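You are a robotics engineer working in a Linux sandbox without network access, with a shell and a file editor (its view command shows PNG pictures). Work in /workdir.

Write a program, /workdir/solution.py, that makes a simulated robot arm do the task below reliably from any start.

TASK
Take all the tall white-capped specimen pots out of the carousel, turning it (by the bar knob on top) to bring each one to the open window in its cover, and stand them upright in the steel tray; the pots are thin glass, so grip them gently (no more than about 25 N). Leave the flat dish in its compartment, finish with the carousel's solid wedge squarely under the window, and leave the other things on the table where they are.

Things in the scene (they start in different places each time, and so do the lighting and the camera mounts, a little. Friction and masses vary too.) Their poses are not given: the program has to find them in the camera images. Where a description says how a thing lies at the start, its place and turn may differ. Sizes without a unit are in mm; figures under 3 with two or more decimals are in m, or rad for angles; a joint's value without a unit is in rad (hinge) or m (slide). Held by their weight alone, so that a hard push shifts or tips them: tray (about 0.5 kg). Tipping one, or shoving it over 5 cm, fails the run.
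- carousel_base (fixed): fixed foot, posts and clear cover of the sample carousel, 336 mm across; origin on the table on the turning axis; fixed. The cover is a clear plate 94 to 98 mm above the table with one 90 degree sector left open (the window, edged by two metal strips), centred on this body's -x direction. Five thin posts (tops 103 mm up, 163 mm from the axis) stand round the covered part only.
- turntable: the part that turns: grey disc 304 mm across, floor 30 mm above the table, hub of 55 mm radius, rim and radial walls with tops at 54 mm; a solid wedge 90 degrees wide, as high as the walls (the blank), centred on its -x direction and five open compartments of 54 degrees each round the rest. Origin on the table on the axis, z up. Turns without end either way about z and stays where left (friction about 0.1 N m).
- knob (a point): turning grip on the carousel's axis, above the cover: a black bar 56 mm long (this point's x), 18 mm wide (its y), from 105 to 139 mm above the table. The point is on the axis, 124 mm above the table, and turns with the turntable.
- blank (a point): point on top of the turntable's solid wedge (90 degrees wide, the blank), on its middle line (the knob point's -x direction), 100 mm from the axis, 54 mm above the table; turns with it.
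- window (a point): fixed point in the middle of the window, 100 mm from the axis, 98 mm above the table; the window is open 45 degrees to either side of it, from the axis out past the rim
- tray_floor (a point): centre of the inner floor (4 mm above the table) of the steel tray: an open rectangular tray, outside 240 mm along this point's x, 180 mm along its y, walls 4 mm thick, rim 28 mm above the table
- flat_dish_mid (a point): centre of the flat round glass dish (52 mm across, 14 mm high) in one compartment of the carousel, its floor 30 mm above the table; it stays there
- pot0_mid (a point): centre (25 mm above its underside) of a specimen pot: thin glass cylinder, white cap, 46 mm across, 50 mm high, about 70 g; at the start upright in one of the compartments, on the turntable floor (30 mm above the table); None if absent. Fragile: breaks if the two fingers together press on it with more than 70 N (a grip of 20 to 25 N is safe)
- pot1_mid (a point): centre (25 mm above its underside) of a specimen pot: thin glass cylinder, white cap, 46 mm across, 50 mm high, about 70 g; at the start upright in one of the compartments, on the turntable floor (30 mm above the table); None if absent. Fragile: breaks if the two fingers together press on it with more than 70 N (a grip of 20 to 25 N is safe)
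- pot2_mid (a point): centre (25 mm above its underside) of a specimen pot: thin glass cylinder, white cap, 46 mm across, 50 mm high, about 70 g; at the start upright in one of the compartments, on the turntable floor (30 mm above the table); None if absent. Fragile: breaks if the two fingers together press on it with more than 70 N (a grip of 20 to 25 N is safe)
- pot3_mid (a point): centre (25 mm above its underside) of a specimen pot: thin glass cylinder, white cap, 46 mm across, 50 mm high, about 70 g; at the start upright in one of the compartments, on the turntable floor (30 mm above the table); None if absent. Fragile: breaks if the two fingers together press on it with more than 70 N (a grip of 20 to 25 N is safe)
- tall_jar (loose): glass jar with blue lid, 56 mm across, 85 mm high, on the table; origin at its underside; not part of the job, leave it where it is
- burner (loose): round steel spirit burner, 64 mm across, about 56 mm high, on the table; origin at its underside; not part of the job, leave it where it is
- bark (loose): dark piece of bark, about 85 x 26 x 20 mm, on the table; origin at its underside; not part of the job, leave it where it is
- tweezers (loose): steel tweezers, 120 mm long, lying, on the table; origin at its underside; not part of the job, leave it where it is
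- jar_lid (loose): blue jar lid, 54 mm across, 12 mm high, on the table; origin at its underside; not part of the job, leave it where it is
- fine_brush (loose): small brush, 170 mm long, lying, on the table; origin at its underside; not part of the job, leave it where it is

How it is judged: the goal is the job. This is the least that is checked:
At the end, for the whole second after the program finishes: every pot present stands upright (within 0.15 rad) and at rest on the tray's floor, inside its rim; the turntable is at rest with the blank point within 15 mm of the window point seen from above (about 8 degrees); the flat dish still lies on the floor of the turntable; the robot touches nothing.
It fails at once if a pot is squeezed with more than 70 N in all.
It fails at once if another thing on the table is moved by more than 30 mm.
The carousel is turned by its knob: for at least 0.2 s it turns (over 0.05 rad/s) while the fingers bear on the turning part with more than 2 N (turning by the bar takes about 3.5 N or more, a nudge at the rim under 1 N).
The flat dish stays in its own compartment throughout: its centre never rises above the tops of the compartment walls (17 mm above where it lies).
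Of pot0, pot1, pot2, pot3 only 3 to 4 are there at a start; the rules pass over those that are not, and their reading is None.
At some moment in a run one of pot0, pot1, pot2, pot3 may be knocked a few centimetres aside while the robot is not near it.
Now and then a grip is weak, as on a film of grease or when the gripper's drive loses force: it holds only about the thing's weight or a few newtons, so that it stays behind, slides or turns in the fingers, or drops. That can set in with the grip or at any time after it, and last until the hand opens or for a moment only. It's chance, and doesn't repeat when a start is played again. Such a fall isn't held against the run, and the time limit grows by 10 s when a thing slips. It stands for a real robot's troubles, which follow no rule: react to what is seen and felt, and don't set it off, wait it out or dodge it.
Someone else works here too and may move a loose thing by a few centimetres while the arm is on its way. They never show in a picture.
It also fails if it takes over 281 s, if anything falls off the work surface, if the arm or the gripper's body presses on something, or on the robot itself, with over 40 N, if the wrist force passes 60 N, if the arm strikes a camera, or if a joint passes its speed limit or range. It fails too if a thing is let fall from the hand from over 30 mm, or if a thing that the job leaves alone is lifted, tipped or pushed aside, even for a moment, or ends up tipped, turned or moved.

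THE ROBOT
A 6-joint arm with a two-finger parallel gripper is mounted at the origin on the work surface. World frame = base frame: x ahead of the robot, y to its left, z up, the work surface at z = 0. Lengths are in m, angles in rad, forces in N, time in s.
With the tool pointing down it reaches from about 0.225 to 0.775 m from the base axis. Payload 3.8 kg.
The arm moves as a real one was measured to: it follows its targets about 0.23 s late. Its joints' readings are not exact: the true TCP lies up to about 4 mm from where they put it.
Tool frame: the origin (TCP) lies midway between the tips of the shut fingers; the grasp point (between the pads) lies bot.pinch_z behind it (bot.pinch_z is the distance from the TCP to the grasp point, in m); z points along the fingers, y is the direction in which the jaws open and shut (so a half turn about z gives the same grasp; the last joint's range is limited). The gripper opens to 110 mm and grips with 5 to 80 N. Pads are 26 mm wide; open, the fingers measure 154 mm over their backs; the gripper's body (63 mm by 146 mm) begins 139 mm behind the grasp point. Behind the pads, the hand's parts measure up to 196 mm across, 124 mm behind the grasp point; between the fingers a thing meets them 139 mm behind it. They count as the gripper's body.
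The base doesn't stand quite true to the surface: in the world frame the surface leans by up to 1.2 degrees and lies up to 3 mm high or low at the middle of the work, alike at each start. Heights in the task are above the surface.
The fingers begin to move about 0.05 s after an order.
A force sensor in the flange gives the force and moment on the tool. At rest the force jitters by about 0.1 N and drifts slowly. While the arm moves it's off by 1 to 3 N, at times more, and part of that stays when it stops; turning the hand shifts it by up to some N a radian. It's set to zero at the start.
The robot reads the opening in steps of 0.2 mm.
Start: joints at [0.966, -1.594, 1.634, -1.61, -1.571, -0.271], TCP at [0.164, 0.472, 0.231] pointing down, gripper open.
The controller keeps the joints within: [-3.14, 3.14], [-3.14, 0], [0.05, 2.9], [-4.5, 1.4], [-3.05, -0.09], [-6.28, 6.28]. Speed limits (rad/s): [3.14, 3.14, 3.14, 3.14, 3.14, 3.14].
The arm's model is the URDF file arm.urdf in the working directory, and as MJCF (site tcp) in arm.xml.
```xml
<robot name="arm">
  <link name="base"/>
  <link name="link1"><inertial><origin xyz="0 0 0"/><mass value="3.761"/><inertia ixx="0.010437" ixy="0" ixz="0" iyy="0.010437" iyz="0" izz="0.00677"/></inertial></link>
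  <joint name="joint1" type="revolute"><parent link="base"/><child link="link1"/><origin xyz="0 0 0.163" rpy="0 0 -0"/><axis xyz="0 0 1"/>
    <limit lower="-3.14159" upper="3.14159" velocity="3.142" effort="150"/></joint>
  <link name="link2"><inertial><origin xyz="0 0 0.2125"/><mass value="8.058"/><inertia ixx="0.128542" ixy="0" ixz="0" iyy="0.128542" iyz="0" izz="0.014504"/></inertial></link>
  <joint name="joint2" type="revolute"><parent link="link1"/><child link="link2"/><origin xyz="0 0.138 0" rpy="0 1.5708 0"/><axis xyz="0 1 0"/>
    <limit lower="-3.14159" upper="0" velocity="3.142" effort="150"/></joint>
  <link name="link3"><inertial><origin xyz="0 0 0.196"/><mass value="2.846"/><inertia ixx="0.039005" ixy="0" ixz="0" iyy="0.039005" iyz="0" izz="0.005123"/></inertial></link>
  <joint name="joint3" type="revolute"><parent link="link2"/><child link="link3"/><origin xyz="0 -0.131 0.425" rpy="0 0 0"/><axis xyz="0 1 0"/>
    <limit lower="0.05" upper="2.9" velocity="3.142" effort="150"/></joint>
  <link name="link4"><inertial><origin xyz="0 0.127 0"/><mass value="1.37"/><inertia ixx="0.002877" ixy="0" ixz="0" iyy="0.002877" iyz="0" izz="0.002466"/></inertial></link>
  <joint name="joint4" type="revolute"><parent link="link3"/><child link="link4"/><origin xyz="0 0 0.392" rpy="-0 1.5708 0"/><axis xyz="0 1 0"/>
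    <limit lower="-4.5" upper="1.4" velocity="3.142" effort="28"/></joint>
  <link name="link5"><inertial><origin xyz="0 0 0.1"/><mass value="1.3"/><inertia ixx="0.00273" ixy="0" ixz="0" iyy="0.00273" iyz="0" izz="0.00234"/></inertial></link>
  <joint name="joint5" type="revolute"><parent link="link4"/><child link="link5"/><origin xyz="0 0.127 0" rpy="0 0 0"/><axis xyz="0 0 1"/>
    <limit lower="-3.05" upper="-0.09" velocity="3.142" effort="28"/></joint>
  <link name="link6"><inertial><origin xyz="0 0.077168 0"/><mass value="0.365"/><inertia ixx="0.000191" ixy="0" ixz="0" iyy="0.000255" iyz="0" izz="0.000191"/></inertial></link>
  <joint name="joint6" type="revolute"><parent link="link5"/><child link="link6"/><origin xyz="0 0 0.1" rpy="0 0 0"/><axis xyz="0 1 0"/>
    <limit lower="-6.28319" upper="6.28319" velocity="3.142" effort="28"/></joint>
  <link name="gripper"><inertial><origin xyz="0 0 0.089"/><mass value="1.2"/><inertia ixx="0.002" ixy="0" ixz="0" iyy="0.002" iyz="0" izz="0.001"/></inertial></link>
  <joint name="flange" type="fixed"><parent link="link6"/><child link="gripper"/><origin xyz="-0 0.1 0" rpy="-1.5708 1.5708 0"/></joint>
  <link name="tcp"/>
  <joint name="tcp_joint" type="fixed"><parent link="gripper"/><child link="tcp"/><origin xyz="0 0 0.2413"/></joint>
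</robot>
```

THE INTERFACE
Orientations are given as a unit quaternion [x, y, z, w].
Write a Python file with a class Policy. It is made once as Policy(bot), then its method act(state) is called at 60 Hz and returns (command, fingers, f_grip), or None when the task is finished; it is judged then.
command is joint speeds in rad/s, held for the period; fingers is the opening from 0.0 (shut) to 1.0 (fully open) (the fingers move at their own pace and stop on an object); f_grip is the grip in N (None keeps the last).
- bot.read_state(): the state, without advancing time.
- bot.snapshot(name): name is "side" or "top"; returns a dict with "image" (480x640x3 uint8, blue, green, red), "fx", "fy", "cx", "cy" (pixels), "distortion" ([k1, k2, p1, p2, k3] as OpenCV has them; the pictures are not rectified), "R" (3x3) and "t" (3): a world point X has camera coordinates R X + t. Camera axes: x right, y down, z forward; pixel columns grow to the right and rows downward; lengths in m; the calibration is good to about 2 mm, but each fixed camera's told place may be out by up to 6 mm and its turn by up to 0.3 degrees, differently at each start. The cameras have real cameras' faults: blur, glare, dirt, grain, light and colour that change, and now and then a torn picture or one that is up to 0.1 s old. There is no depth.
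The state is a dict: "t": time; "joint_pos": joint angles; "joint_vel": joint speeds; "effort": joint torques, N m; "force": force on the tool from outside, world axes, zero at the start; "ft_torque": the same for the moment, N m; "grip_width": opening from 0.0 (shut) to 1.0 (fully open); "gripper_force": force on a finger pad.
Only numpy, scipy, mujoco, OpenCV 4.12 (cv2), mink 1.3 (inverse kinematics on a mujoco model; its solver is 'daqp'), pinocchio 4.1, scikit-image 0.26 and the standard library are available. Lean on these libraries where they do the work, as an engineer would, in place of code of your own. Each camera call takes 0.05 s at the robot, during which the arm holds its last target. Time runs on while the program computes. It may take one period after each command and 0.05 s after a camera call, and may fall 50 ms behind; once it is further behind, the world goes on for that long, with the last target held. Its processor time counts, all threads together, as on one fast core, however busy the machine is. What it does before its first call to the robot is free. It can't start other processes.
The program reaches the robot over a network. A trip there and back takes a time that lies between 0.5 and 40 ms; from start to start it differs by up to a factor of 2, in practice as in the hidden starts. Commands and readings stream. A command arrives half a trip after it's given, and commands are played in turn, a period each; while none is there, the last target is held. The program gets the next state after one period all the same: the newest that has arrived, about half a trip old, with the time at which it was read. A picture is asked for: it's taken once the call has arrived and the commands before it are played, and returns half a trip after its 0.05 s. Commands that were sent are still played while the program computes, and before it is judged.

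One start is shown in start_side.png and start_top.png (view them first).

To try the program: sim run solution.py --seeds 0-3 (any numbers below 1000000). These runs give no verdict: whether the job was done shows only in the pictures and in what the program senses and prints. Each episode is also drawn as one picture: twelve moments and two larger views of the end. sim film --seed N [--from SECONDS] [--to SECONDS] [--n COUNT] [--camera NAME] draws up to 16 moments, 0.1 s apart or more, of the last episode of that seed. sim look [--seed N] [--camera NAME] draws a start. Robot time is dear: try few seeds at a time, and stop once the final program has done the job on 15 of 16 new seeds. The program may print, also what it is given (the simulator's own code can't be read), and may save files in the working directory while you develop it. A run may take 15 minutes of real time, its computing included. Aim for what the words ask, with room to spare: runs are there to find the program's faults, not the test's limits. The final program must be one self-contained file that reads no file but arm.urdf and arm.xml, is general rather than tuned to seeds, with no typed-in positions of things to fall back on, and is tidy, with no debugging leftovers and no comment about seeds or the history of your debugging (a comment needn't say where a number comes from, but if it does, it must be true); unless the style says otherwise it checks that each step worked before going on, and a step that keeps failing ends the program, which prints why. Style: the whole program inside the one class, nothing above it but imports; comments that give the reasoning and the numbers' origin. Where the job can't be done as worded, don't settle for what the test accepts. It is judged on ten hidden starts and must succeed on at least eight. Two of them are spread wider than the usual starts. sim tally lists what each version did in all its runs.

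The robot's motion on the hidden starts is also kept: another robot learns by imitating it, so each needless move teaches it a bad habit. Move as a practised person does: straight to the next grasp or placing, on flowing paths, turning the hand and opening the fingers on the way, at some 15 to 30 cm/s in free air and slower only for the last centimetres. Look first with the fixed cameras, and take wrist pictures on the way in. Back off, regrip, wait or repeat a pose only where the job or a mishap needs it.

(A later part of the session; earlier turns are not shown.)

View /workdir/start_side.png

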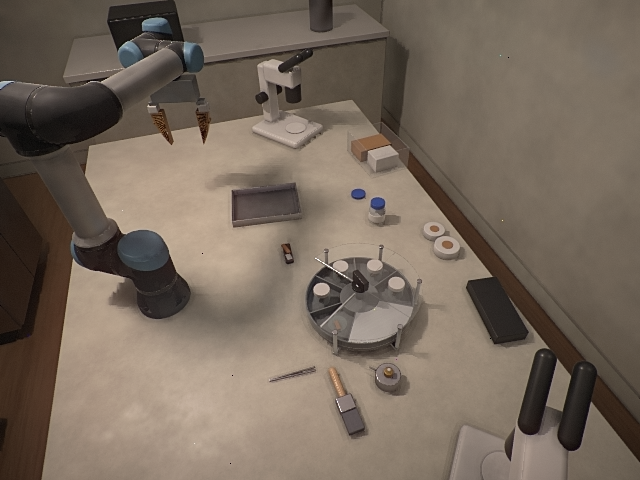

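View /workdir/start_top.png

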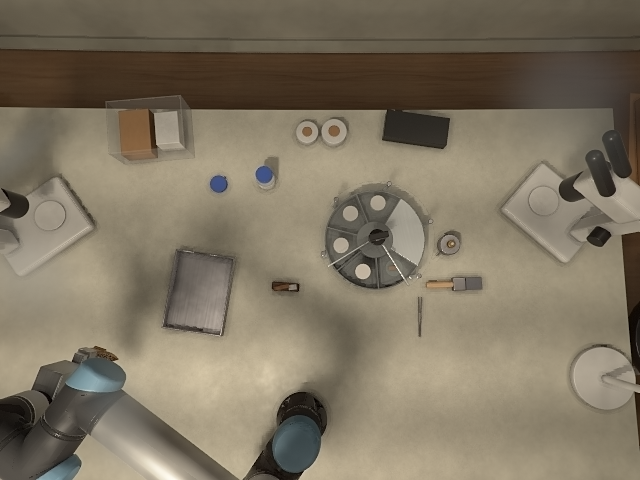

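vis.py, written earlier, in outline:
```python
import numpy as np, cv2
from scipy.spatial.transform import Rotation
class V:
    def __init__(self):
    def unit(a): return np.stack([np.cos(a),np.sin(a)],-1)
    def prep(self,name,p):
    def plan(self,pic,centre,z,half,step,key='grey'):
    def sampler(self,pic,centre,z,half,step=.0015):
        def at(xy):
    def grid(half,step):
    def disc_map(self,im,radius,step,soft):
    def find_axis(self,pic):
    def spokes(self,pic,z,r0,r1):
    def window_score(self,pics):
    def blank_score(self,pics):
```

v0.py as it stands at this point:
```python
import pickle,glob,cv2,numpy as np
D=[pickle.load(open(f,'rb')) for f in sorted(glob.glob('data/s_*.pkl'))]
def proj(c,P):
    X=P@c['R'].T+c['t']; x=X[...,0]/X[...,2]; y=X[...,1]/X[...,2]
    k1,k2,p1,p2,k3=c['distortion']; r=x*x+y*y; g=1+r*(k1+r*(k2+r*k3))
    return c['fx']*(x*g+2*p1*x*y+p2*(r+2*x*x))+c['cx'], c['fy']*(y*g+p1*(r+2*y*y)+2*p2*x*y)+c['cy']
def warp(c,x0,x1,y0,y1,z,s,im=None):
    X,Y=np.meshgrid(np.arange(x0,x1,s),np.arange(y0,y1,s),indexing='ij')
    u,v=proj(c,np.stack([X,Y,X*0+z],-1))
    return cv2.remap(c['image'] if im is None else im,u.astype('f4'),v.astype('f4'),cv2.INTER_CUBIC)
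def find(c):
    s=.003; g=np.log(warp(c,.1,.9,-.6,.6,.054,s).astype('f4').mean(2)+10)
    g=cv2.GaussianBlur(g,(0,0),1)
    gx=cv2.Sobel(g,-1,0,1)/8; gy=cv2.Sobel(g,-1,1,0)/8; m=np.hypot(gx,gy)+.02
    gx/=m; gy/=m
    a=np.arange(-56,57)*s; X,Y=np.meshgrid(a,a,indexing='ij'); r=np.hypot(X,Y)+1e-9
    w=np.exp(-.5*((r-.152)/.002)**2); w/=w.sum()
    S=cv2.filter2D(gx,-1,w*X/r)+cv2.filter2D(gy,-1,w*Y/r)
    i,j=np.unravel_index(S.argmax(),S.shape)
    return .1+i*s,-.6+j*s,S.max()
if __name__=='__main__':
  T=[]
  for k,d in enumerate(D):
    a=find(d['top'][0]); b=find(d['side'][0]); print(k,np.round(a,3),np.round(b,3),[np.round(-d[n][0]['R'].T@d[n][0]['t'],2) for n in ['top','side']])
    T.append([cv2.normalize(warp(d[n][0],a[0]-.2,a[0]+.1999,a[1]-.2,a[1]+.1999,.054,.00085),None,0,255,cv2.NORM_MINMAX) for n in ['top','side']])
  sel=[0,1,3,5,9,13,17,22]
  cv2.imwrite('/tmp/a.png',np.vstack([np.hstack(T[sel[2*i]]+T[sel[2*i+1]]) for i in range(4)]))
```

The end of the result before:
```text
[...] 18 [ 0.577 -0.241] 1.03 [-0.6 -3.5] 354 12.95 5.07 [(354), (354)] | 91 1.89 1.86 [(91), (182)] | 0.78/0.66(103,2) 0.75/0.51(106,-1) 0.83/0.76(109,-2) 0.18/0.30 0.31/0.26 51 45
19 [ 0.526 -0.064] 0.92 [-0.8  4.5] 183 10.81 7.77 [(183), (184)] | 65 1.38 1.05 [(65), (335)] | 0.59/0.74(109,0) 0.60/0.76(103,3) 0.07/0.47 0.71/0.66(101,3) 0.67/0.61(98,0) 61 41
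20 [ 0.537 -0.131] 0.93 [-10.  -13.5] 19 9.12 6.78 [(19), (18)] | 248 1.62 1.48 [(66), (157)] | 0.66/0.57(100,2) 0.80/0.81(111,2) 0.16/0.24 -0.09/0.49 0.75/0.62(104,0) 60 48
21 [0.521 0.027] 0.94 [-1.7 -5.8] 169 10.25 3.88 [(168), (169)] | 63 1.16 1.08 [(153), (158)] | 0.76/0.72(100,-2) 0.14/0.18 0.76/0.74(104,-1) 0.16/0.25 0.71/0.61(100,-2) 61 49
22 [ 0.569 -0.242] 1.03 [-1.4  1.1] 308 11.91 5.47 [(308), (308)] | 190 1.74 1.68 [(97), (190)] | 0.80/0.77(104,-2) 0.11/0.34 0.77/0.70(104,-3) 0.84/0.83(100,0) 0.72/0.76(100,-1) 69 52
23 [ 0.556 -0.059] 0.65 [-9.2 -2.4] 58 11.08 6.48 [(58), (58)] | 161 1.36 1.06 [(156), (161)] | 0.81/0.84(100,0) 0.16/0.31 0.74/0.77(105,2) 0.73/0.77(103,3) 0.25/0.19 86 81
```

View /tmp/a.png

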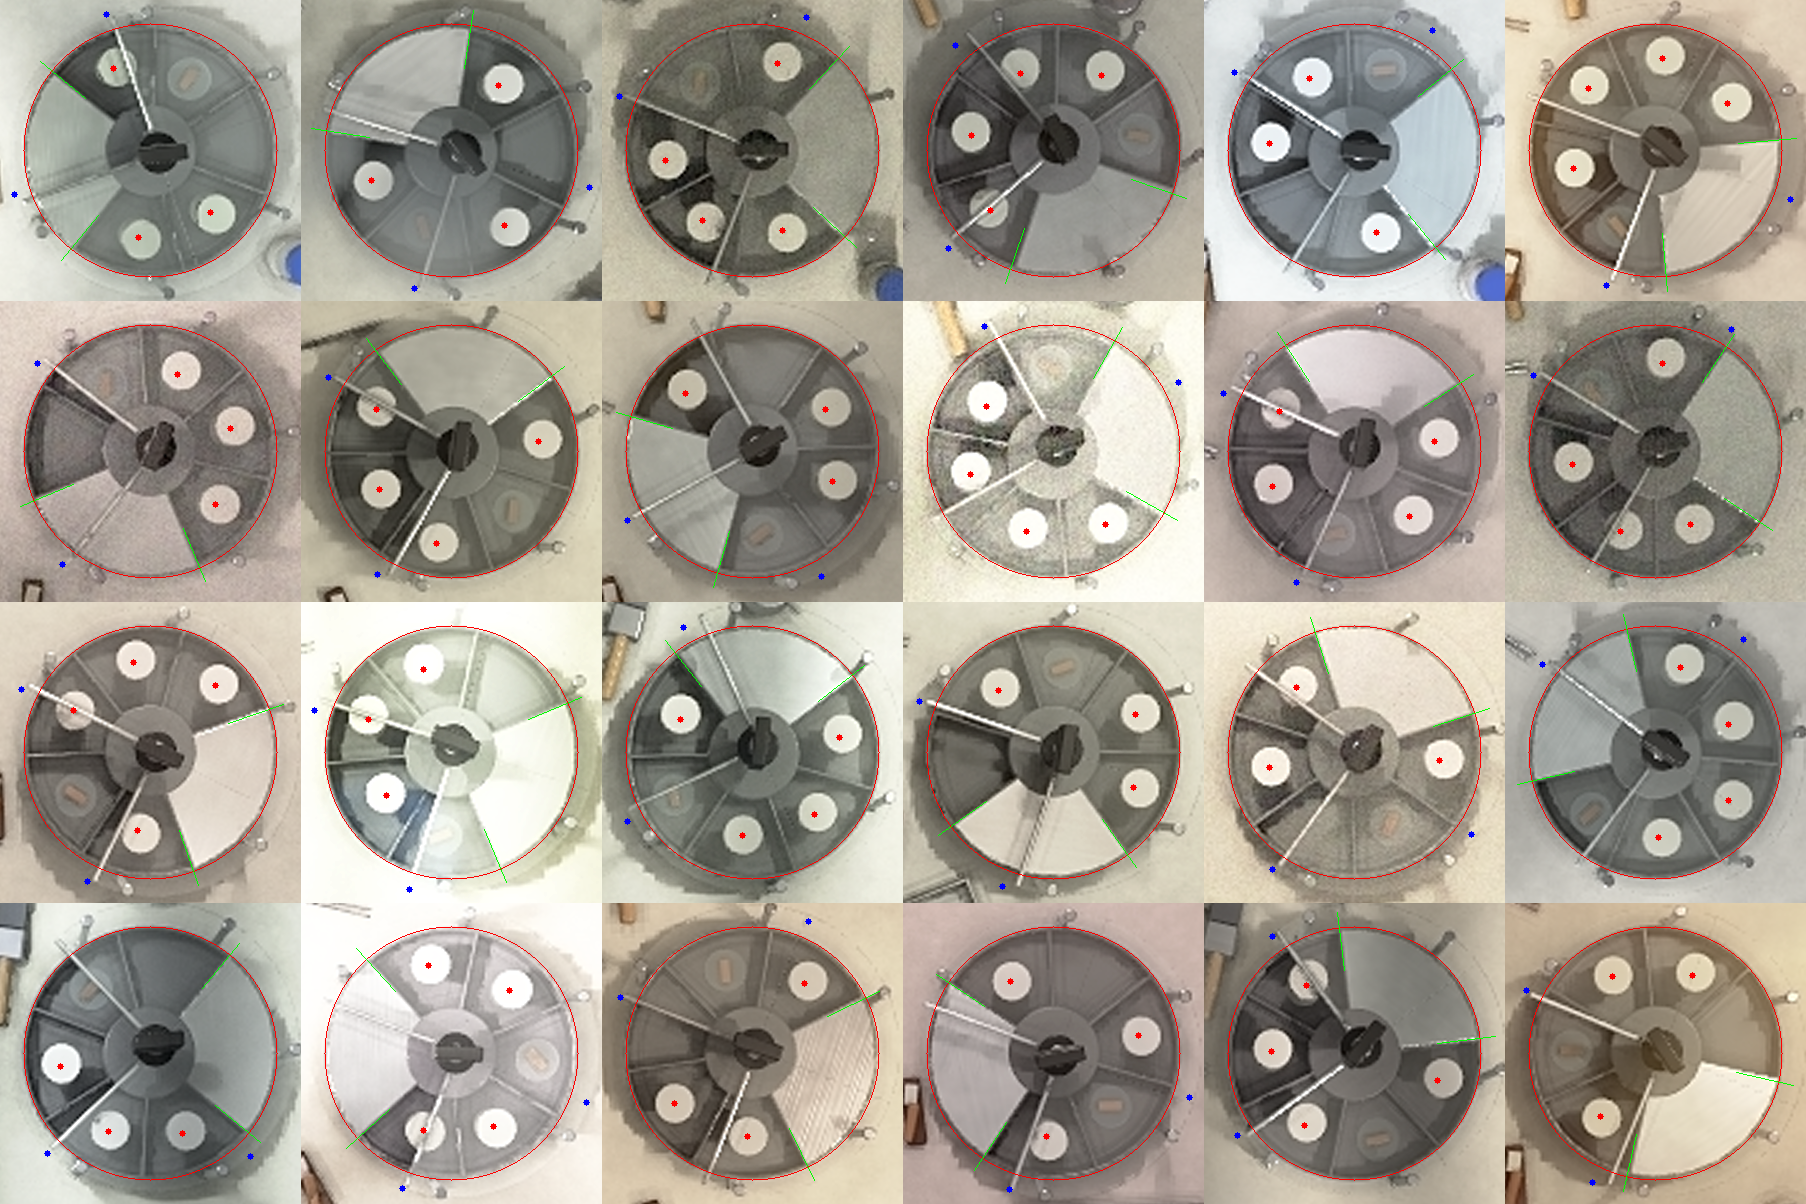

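```bash
cd /workdir; cat > t2.py <<'E'
from v0 import D
from vis import *
def setup(d):
    v=V(); P=[v.prep(n,d[n][0]) for n in['top','side']]
    v.axis,sc=v.find_axis(P[0])
    M=[v.disc_map(v.plan(p,v.axis,.08,.18,.002),.023,.002,.02) for p in P]
    A,B=[np.maximum(m-.25,0)**2 for m in M]
    cc=cv2.matchTemplate(B,A[14:-14,14:-14],cv2.TM_CCORR); w=np.maximum(cc-.7*cc.max(),0).ravel()
    v.shift['side']=w@v.grid(.028,.002).reshape(-1,2)/w.sum()
    return v,P
def ws(v,P,off,z):
    s=0
    for pic in P:
        at=v.sampler(pic,v.axis,z,.18)
        for sg in(-1,1):
            u=v.unit(np.radians(np.arange(360)+45*sg))[:,None]; n=u[...,::-1]*[-sg,sg]
            p=u*np.arange(.035,.166,.003)[:,None]+off*n
            s=s+np.tanh(np.maximum(at(p)-np.maximum(at(p-.0045*n),at(p+.0045*n)),0)/.08).mean(1)
    return s
if __name__=='__main__':
  S=[setup(d) for d in D]
  for z in(.096,.099,.101,.103):
    print(z,[(o,round(np.mean([ws(v,P,o*1e-3,z).max() for v,P in S]),2)) for o in(-3,-2,-1,0,1,2,3,4)])
  acc=0;acc2=0
  for v,P in S:
    s=ws(v,P,.002,.1); i=s.argmax(); t=np.roll(s,-i); print(i,t[0].round(2),t[10:-10].max().round(2))
    for k,p in enumerate(P):
      im=v.plan(p,v.axis,.1,.2,.0005); im=cv2.warpAffine(im,cv2.getRotationMatrix2D((400,400),float(i),1),(801,801))
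      if k: acc2=acc2+im
      else: acc=acc+im
  cv2.imwrite('/tmp/a.png',np.hstack([cv2.normalize(np.clip(a,*np.percentile(a[150:650,150:650],[1,99.9])),None,0,255,cv2.NORM_MINMAX) for a in(acc,acc2)]))
E
python3 t2.py | sed 's/np.float..//g'
```

View /tmp/a.png

```text
0.096 [(-3, (1.77)), (-2, (1.78)), (-1, (1.71)), (0, (1.69)), (1, (1.95)), (2, (2.37)), (3, (2.49)), (4, (2.39))]
0.099 [(-3, (2.05)), (-2, (1.97)), (-1, (1.8)), (0, (1.76)), (1, (2.27)), (2, (2.74)), (3, (2.77)), (4, (2.45))]
0.101 [(-3, (1.96)), (-2, (1.85)), (-1, (1.69)), (0, (1.81)), (1, (2.28)), (2, (2.67)), (3, (2.63)), (4, (2.29))]
0.103 [(-3, (1.7)), (-2, (1.64)), (-1, (1.62)), (0, (1.74)), (1, (2.12)), (2, (2.34)), (3, (2.3)), (4, (2.05))]
206 1.89 1.15
152 2.78 1.3
156 3.76 2.02
183 1.84 1.19
167 3.79 2.06
157 3.38 1.59
173 3.14 1.54
165 1.57 1.15
197 3.63 1.88
195 3.52 1.89
160 3.34 1.53
166 3.75 2.12
163 2.65 1.11
154 2.34 1.16
199 1.82 1.06
156 1.79 1.24
172 2.86 1.56
172 3.45 1.91
182 3.45 1.7
157 1.84 1.15
157 3.04 1.41
157 1.65 1.04
188 2.5 1.34
160 1.41 0.95
[ WARN:0@11.166] global loadsave.cpp:1063 imwrite_ Unsupported depth image for selected encoder is fallbacked to CV_8U.
```

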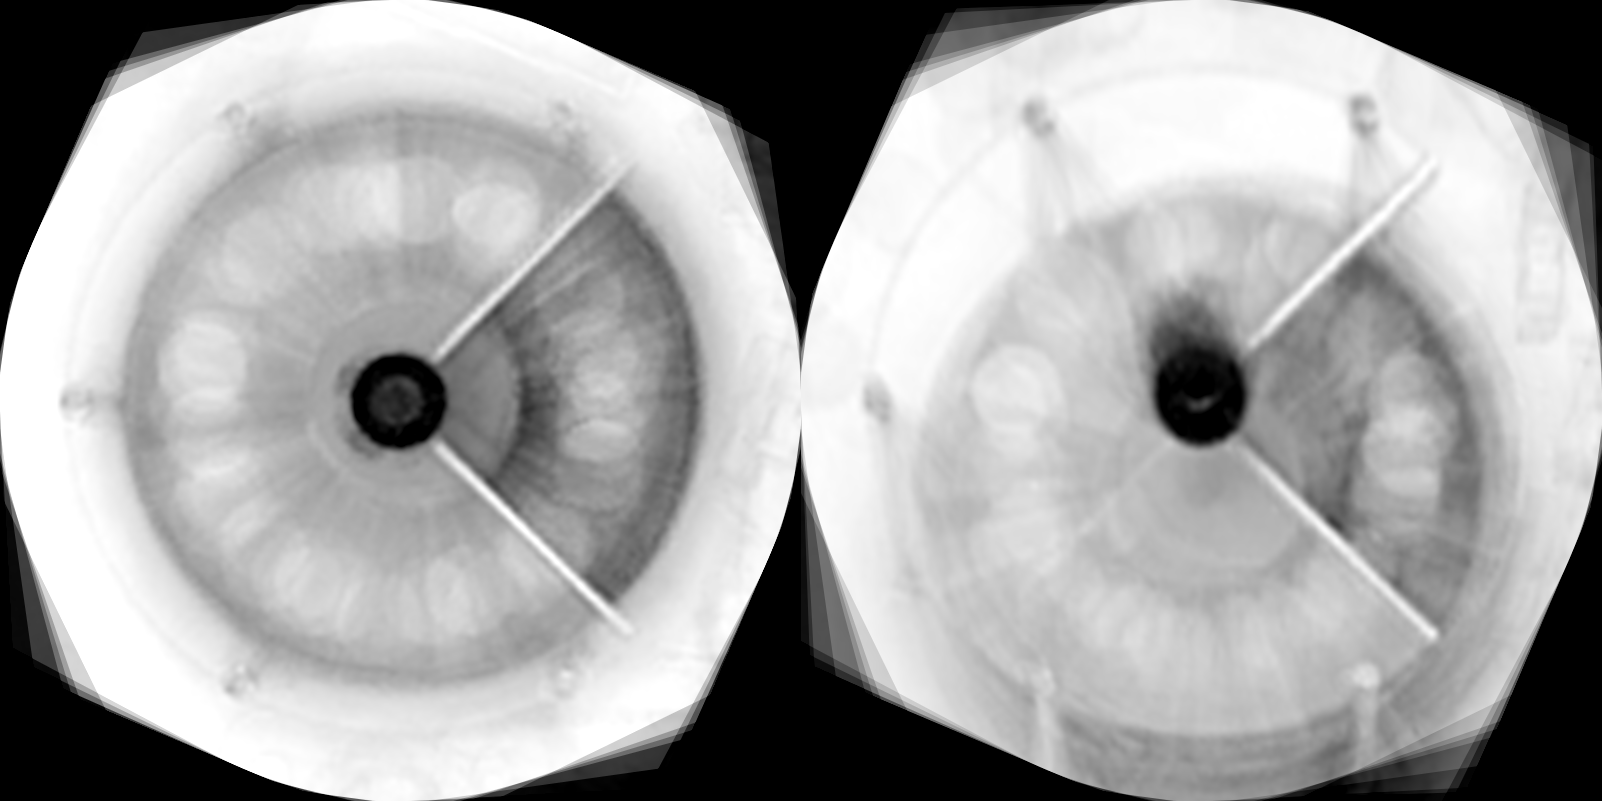

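```bash
cd /workdir; cat > t3.py <<'E'
from t2 import *
import time
def posts(v,P):
    s=0
    for pic in P:
        at=v.sampler(pic,v.axis,.102,.18); c=.163*v.unit(np.radians(np.arange(360)))[:,None]; u=v.unit(np.arange(12)*np.pi/6)
        e=np.tanh(np.percentile(abs(at(c+.009*u)-at(c+.0035*u)),35,axis=1)/.08)
        s=s+sum(np.roll(e,k) for k in(60,120,180,240,300))/5
    return s
def coarse(v,P,mid=np.array([.45,0]),half=.62,step=.005):
    n=2*round(half/step)+1
    ims=[cv2.GaussianBlur(v.plan(p,mid,.028,half,step),(0,0),.6) for p in P[:1]]
    g=v.grid(half,step); best=(-1,)
    for yaw in range(0,180,4):
        M=cv2.getRotationMatrix2D((n//2,n//2),yaw,1); im=cv2.warpAffine(ims[0],M,(n,n),borderMode=cv2.BORDER_REPLICATE)
        gx,gy=abs(cv2.Sobel(im,-1,1,0)),abs(cv2.Sobel(im,-1,0,1))
        e=(gx-gy)/(gx+gy+.25)
        ex=cv2.dilate(cv2.blur(e,(1,33)),np.ones((1,3))); ey=cv2.dilate(cv2.blur(-e,(45,1)),np.ones((3,1)))
        sides=np.array([np.roll(ex,24,1),np.roll(ex,-24,1),np.roll(ey,18,0),np.roll(ey,-18,0)])
        s=sides.mean(0)+sides.min(0)
        s=cv2.warpAffine(s,M,(n,n),flags=cv2.WARP_INVERSE_MAP|cv2.INTER_LINEAR)
        s[(np.linalg.norm(g+mid,axis=-1)>.8)]=0
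        if s.max()>best[0]: best=(s.max(),mid+g.reshape(-1,2)[s.argmax()],np.radians(yaw),s)
    s=best[3].copy(); s[np.linalg.norm(g+mid-best[1],axis=-1)<.1]=0
    return best[:3]+(s.max(),)
def fine(v,P,c,yaw,span=.012):
    best=(-9,)
    ats=[v.sampler(p,c,.028,.17+span) for p in P]
    o=np.arange(-span,span+1e-6,.0015)
    for a in yaw+np.radians(np.arange(-5,5.1,1)):
        tot=0;d=0
        for u,w,h,l in((v.unit(a),v.unit(a+np.pi/2),.118,.085),(v.unit(a+np.pi/2),v.unit(a),.088,.115)):
            s=0
            for at in ats:
              for sg in(-1,1):
                p=(o[:,None,None]+sg*h)*u+np.linspace(-l,l,30)[:,None]*w
                b=at(p); s=s+(np.tanh(abs(at(p+sg*.004*u)-b)/.15)+.5*np.tanh(abs(at(p-sg*.004*u)-b)/.15)).mean(1)
            tot+=s.max(); d=d+o[s.argmax()]*u
        if tot>best[0]: best=(tot,c+d,a)
    return best
T=[]
for d in D:
    v,P=setup(d)
    s=ws(v,P,.0025,.099)+posts(v,P); i=s.argmax(); t=np.roll(s,-i)
    t0=time.time(); b=coarse(v,P); t1=time.time(); f=fine(v,P,b[1],b[2]); t2=time.time()
    print(i,t[0].round(2),t[10:-10].max().round(2),'|',round(b[0],2),round(b[3],2),f[1].round(3),round(f[0],2),np.degrees(f[2]).round(),[((fine(v,[p],b[1],b[2],.018)[1]-f[1])*1e3).round() for p in P],round(t1-t0,2),round(t2-t1,3))
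    im=cv2.normalize(v.plan(P[0],f[1],.028,.18,.0012,'image'),None,0,255,cv2.NORM_MINMAX)
    for a in(-1,1):
      for b in(-1,1): cv2.circle(im,tuple(((a*.12*v.unit(f[2])+b*.09*v.unit(f[2]+np.pi/2))/.0012+150).round().astype(int)),2,(0,0,255),-1)
    T.append(im)
cv2.imwrite('/tmp/a.png',np.vstack([np.hstack(T[i*6:i*6+6]) for i in range(4)]))
E
python3 t3.py | sed 's/array//g'
```

View /tmp/a.png

```text
206 3.71 2.33 | 1.2 0.41 [0.448 0.4  ] 9.81 19.0 [([4., 1.]), ([-1., -0.])] 0.32 0.027
152 4.6 1.78 | 1.46 0.46 [0.568 0.372] 7.99 -1.0 [([0., 0.]), ([-4., 21.])] 0.3 0.025
156 5.53 2.72 | 1.54 0.48 [0.565 0.306] 9.34 0.0 [([2., 3.]), ([-3., 22.])] 0.29 0.018
184 3.53 2.14 | 1.32 0.41 [0.463 0.209] 9.66 171.0 [([-2.,  5.]), ([ 1., -0.])] 0.24 0.019
167 5.52 2.47 | 1.0 0.34 [0.504 0.353] 8.09 14.0 [([0., 0.]), ([  0., -15.])] 0.27 0.02
156 5.37 2.52 | 1.37 0.37 [0.561 0.278] 8.94 0.0 [([ 5., -0.]), ([1., 3.])] 0.25 0.036
173 4.82 2.39 | 1.21 0.35 [0.552 0.373] 9.33 22.0 [([ 1., -3.]), ([6., 2.])] 0.3 0.03
164 3.46 2.16 | 1.41 0.44 [0.465 0.23 ] 8.72 174.0 [([22., -8.]), ([24.,  0.])] 0.31 0.024
197 5.42 2.24 | 1.32 0.47 [0.395 0.238] 9.02 10.0 [([18.,  3.]), ([2., 0.])] 0.3 0.028
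195 4.85 2.26 | 1.21 0.48 [0.539 0.384] 8.45 160.0 [([ 5., -5.]), ([-4.,  2.])] 0.24 0.018
159 5.19 2.27 | 1.18 0.52 [0.528 0.307] 9.15 168.0 [([ 6., -1.]), ([1., 4.])] 0.23 0.02
166 5.64 2.66 | 1.27 0.39 [0.594 0.374] 9.79 11.0 [([-0.,  1.]), ([3., 1.])] 0.23 0.018
162 4.78 2.19 | 1.22 0.47 [0.434 0.316] 8.52 158.0 [([-2., -6.]), ([-1., -6.])] 0.25 0.026
153 3.91 2.01 | 1.08 0.5 [0.599 0.287] 8.09 8.0 [([ 1., -9.]), ([1., 0.])] 0.28 0.024
199 3.17 2.31 | 1.32 0.49 [0.412 0.238] 9.28 11.0 [([2., 5.]), ([-20.,  -6.])] 0.27 0.031
155 3.97 2.21 | 1.28 0.51 [0.421 0.205] 8.73 158.0 [([-5., -8.]), ([ 1., -0.])] 0.24 0.028
172 4.85 2.29 | 1.32 0.46 [0.513 0.278] 9.78 18.0 [([ 7., -2.]), ([0., 0.])] 0.28 0.032
172 5.11 2.29 | 1.51 0.41 [0.395 0.356] 9.36 1.0 [([  5., -19.]), ([-2., -0.])] 0.25 0.019
181 5.35 2.26 | 1.29 0.57 [0.492 0.268] 9.31 9.0 [([0., 0.]), ([ 2., -1.])] 0.3 0.025
157 3.73 2.14 | 1.23 0.42 [0.524 0.361] 8.48 6.0 [([ 2., -7.]), ([-0.,  6.])] 0.29 0.026
157 4.66 2.5 | 1.35 0.37 [0.583 0.381] 9.66 164.0 [([0., 1.]), ([-1., -3.])] 0.25 0.018
156 4.13 2.05 | 1.4 0.49 [0.6   0.313] 9.44 -2.0 [([-0., -1.]), ([ 3., -3.])] 0.29 0.032
188 4.8 2.5 | 1.44 0.47 [0.49  0.363] 9.55 176.0 [([  0., -18.]), ([0., 4.])] 0.25 0.022
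159 3.24 2.06 | 1.31 0.52 [0.432 0.334] 9.26 164.0 [([ 4., -1.]), ([ 1., -1.])] 0.23 0.018
```

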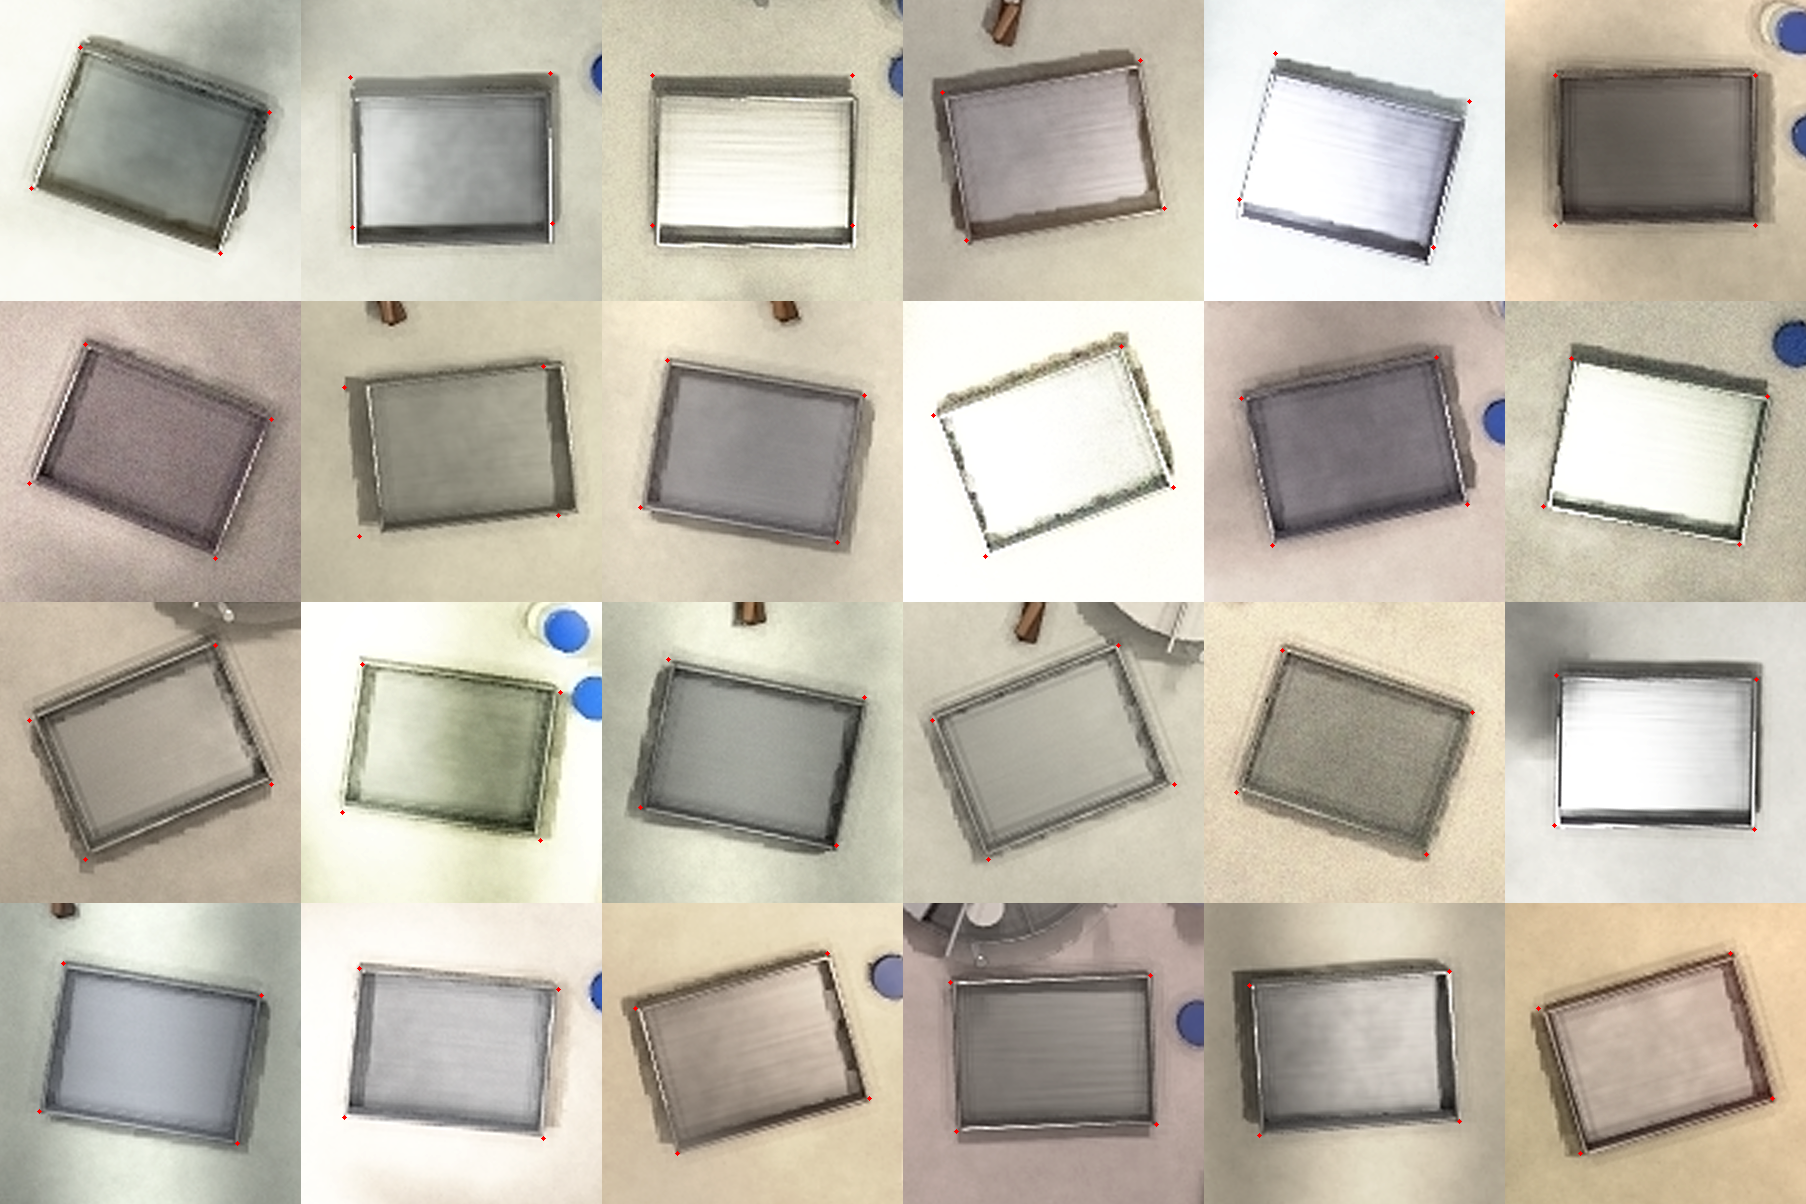

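```bash
cd /workdir; python3 - <<'E'
s=open('t3.py').read()
s=s.replace("b=at(p); s=s+(np.tanh(abs(at(p+sg*.004*u)-b)/.15)+.5*np.tanh(abs(at(p-sg*.004*u)-b)/.15)).mean(1)",
"b,o1,o2=at(p),at(p+sg*.004*u),at(p-sg*.004*u); s=s+(np.tanh(np.maximum(b-np.maximum(o1,o2),0)/.08)+.5*np.tanh(np.maximum(b-o2,0)/.15)).mean(1)")
s=s.replace("span=.012","span=.033").replace(",.018)",")")
open('t3.py','w').write(s)
E
python3 t3.py | sed 's/array//g'
```

View /tmp/a.png

```text
206 3.71 2.33 | 1.2 0.41 [0.45  0.396] 5.5 19.0 [([-2.,  1.]), ([-0.,  1.])] 0.26 0.034
152 4.6 1.78 | 1.46 0.46 [0.569 0.396] 4.96 -1.0 [([0., 0.]), ([-1.,  0.])] 0.26 0.033
156 5.53 2.72 | 1.54 0.48 [0.57  0.332] 4.68 0.0 [([0., 0.]), ([-0.,  3.])] 0.26 0.033
184 3.53 2.14 | 1.32 0.41 [0.466 0.215] 5.07 171.0 [([-0., -0.]), ([ 1., -0.])] 0.27 0.033
167 5.52 2.47 | 1.0 0.34 [0.498 0.376] 3.5 13.0 [([0., 0.]), ([-1.,  4.])] 0.27 0.033
156 5.37 2.52 | 1.37 0.37 [0.562 0.275] 4.07 -1.0 [([0., 0.]), ([12.,  1.])] 0.26 0.034
173 4.82 2.39 | 1.21 0.35 [0.553 0.369] 5.72 21.0 [([0., 0.]), ([ 2., -1.])] 0.26 0.033
164 3.46 2.16 | 1.41 0.44 [0.492 0.225] 5.34 174.0 [([0., 0.]), ([0., 1.])] 0.28 0.036
197 5.42 2.24 | 1.32 0.47 [0.395 0.238] 6.34 10.0 [([0., 0.]), ([ 2., -1.])] 0.24 0.026
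195 4.85 2.26 | 1.21 0.48 [0.539 0.385] 3.66 159.0 [([0., 0.]), ([-5.,  5.])] 0.22 0.027
159 5.19 2.27 | 1.18 0.52 [0.527 0.303] 4.49 168.0 [([0., 0.]), ([-3.,  5.])] 0.22 0.026
166 5.64 2.66 | 1.27 0.39 [0.598 0.378] 4.33 10.0 [([ 0., -1.]), ([-0.,  1.])] 0.23 0.024
162 4.78 2.19 | 1.22 0.47 [0.438 0.308] 7.32 158.0 [([-1.,  1.]), ([0., 0.])] 0.23 0.025
153 3.91 2.01 | 1.08 0.5 [0.596 0.282] 5.42 8.0 [([-1., -0.]), ([0., 0.])] 0.23 0.025
199 3.17 2.31 | 1.32 0.49 [0.414 0.242] 6.18 12.0 [([-0.,  1.]), ([ 6., -0.])] 0.22 0.025
155 3.97 2.21 | 1.28 0.51 [0.418 0.202] 6.03 159.0 [([ 1., -1.]), ([ 9., -2.])] 0.22 0.025
172 4.85 2.29 | 1.32 0.46 [0.515 0.274] 6.12 18.0 [([-1., -0.]), ([-7., -2.])] 0.22 0.024
172 5.11 2.29 | 1.51 0.41 [0.395 0.357] 5.04 1.0 [([0., 0.]), ([4., 2.])] 0.22 0.023
181 5.35 2.26 | 1.29 0.57 [0.492 0.268] 6.27 9.0 [([0., 0.]), ([-1., -3.])] 0.22 0.025
157 3.73 2.14 | 1.23 0.42 [0.521 0.36 ] 4.08 5.0 [([ 0., -1.]), ([-2.,  3.])] 0.22 0.023
157 4.66 2.5 | 1.35 0.37 [0.584 0.382] 4.57 164.0 [([0., 0.]), ([ 2., -5.])] 0.22 0.024
156 4.13 2.05 | 1.4 0.49 [0.594 0.313] 6.23 -2.0 [([-0., -1.]), ([0., 0.])] 0.22 0.024
188 4.8 2.5 | 1.44 0.47 [0.491 0.363] 5.43 176.0 [([ 1., -2.]), ([-1.,  2.])] 0.22 0.023
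159 3.24 2.06 | 1.31 0.52 [0.437 0.335] 5.12 164.0 [([0., 1.]), ([ 3., -1.])] 0.21 0.024
```

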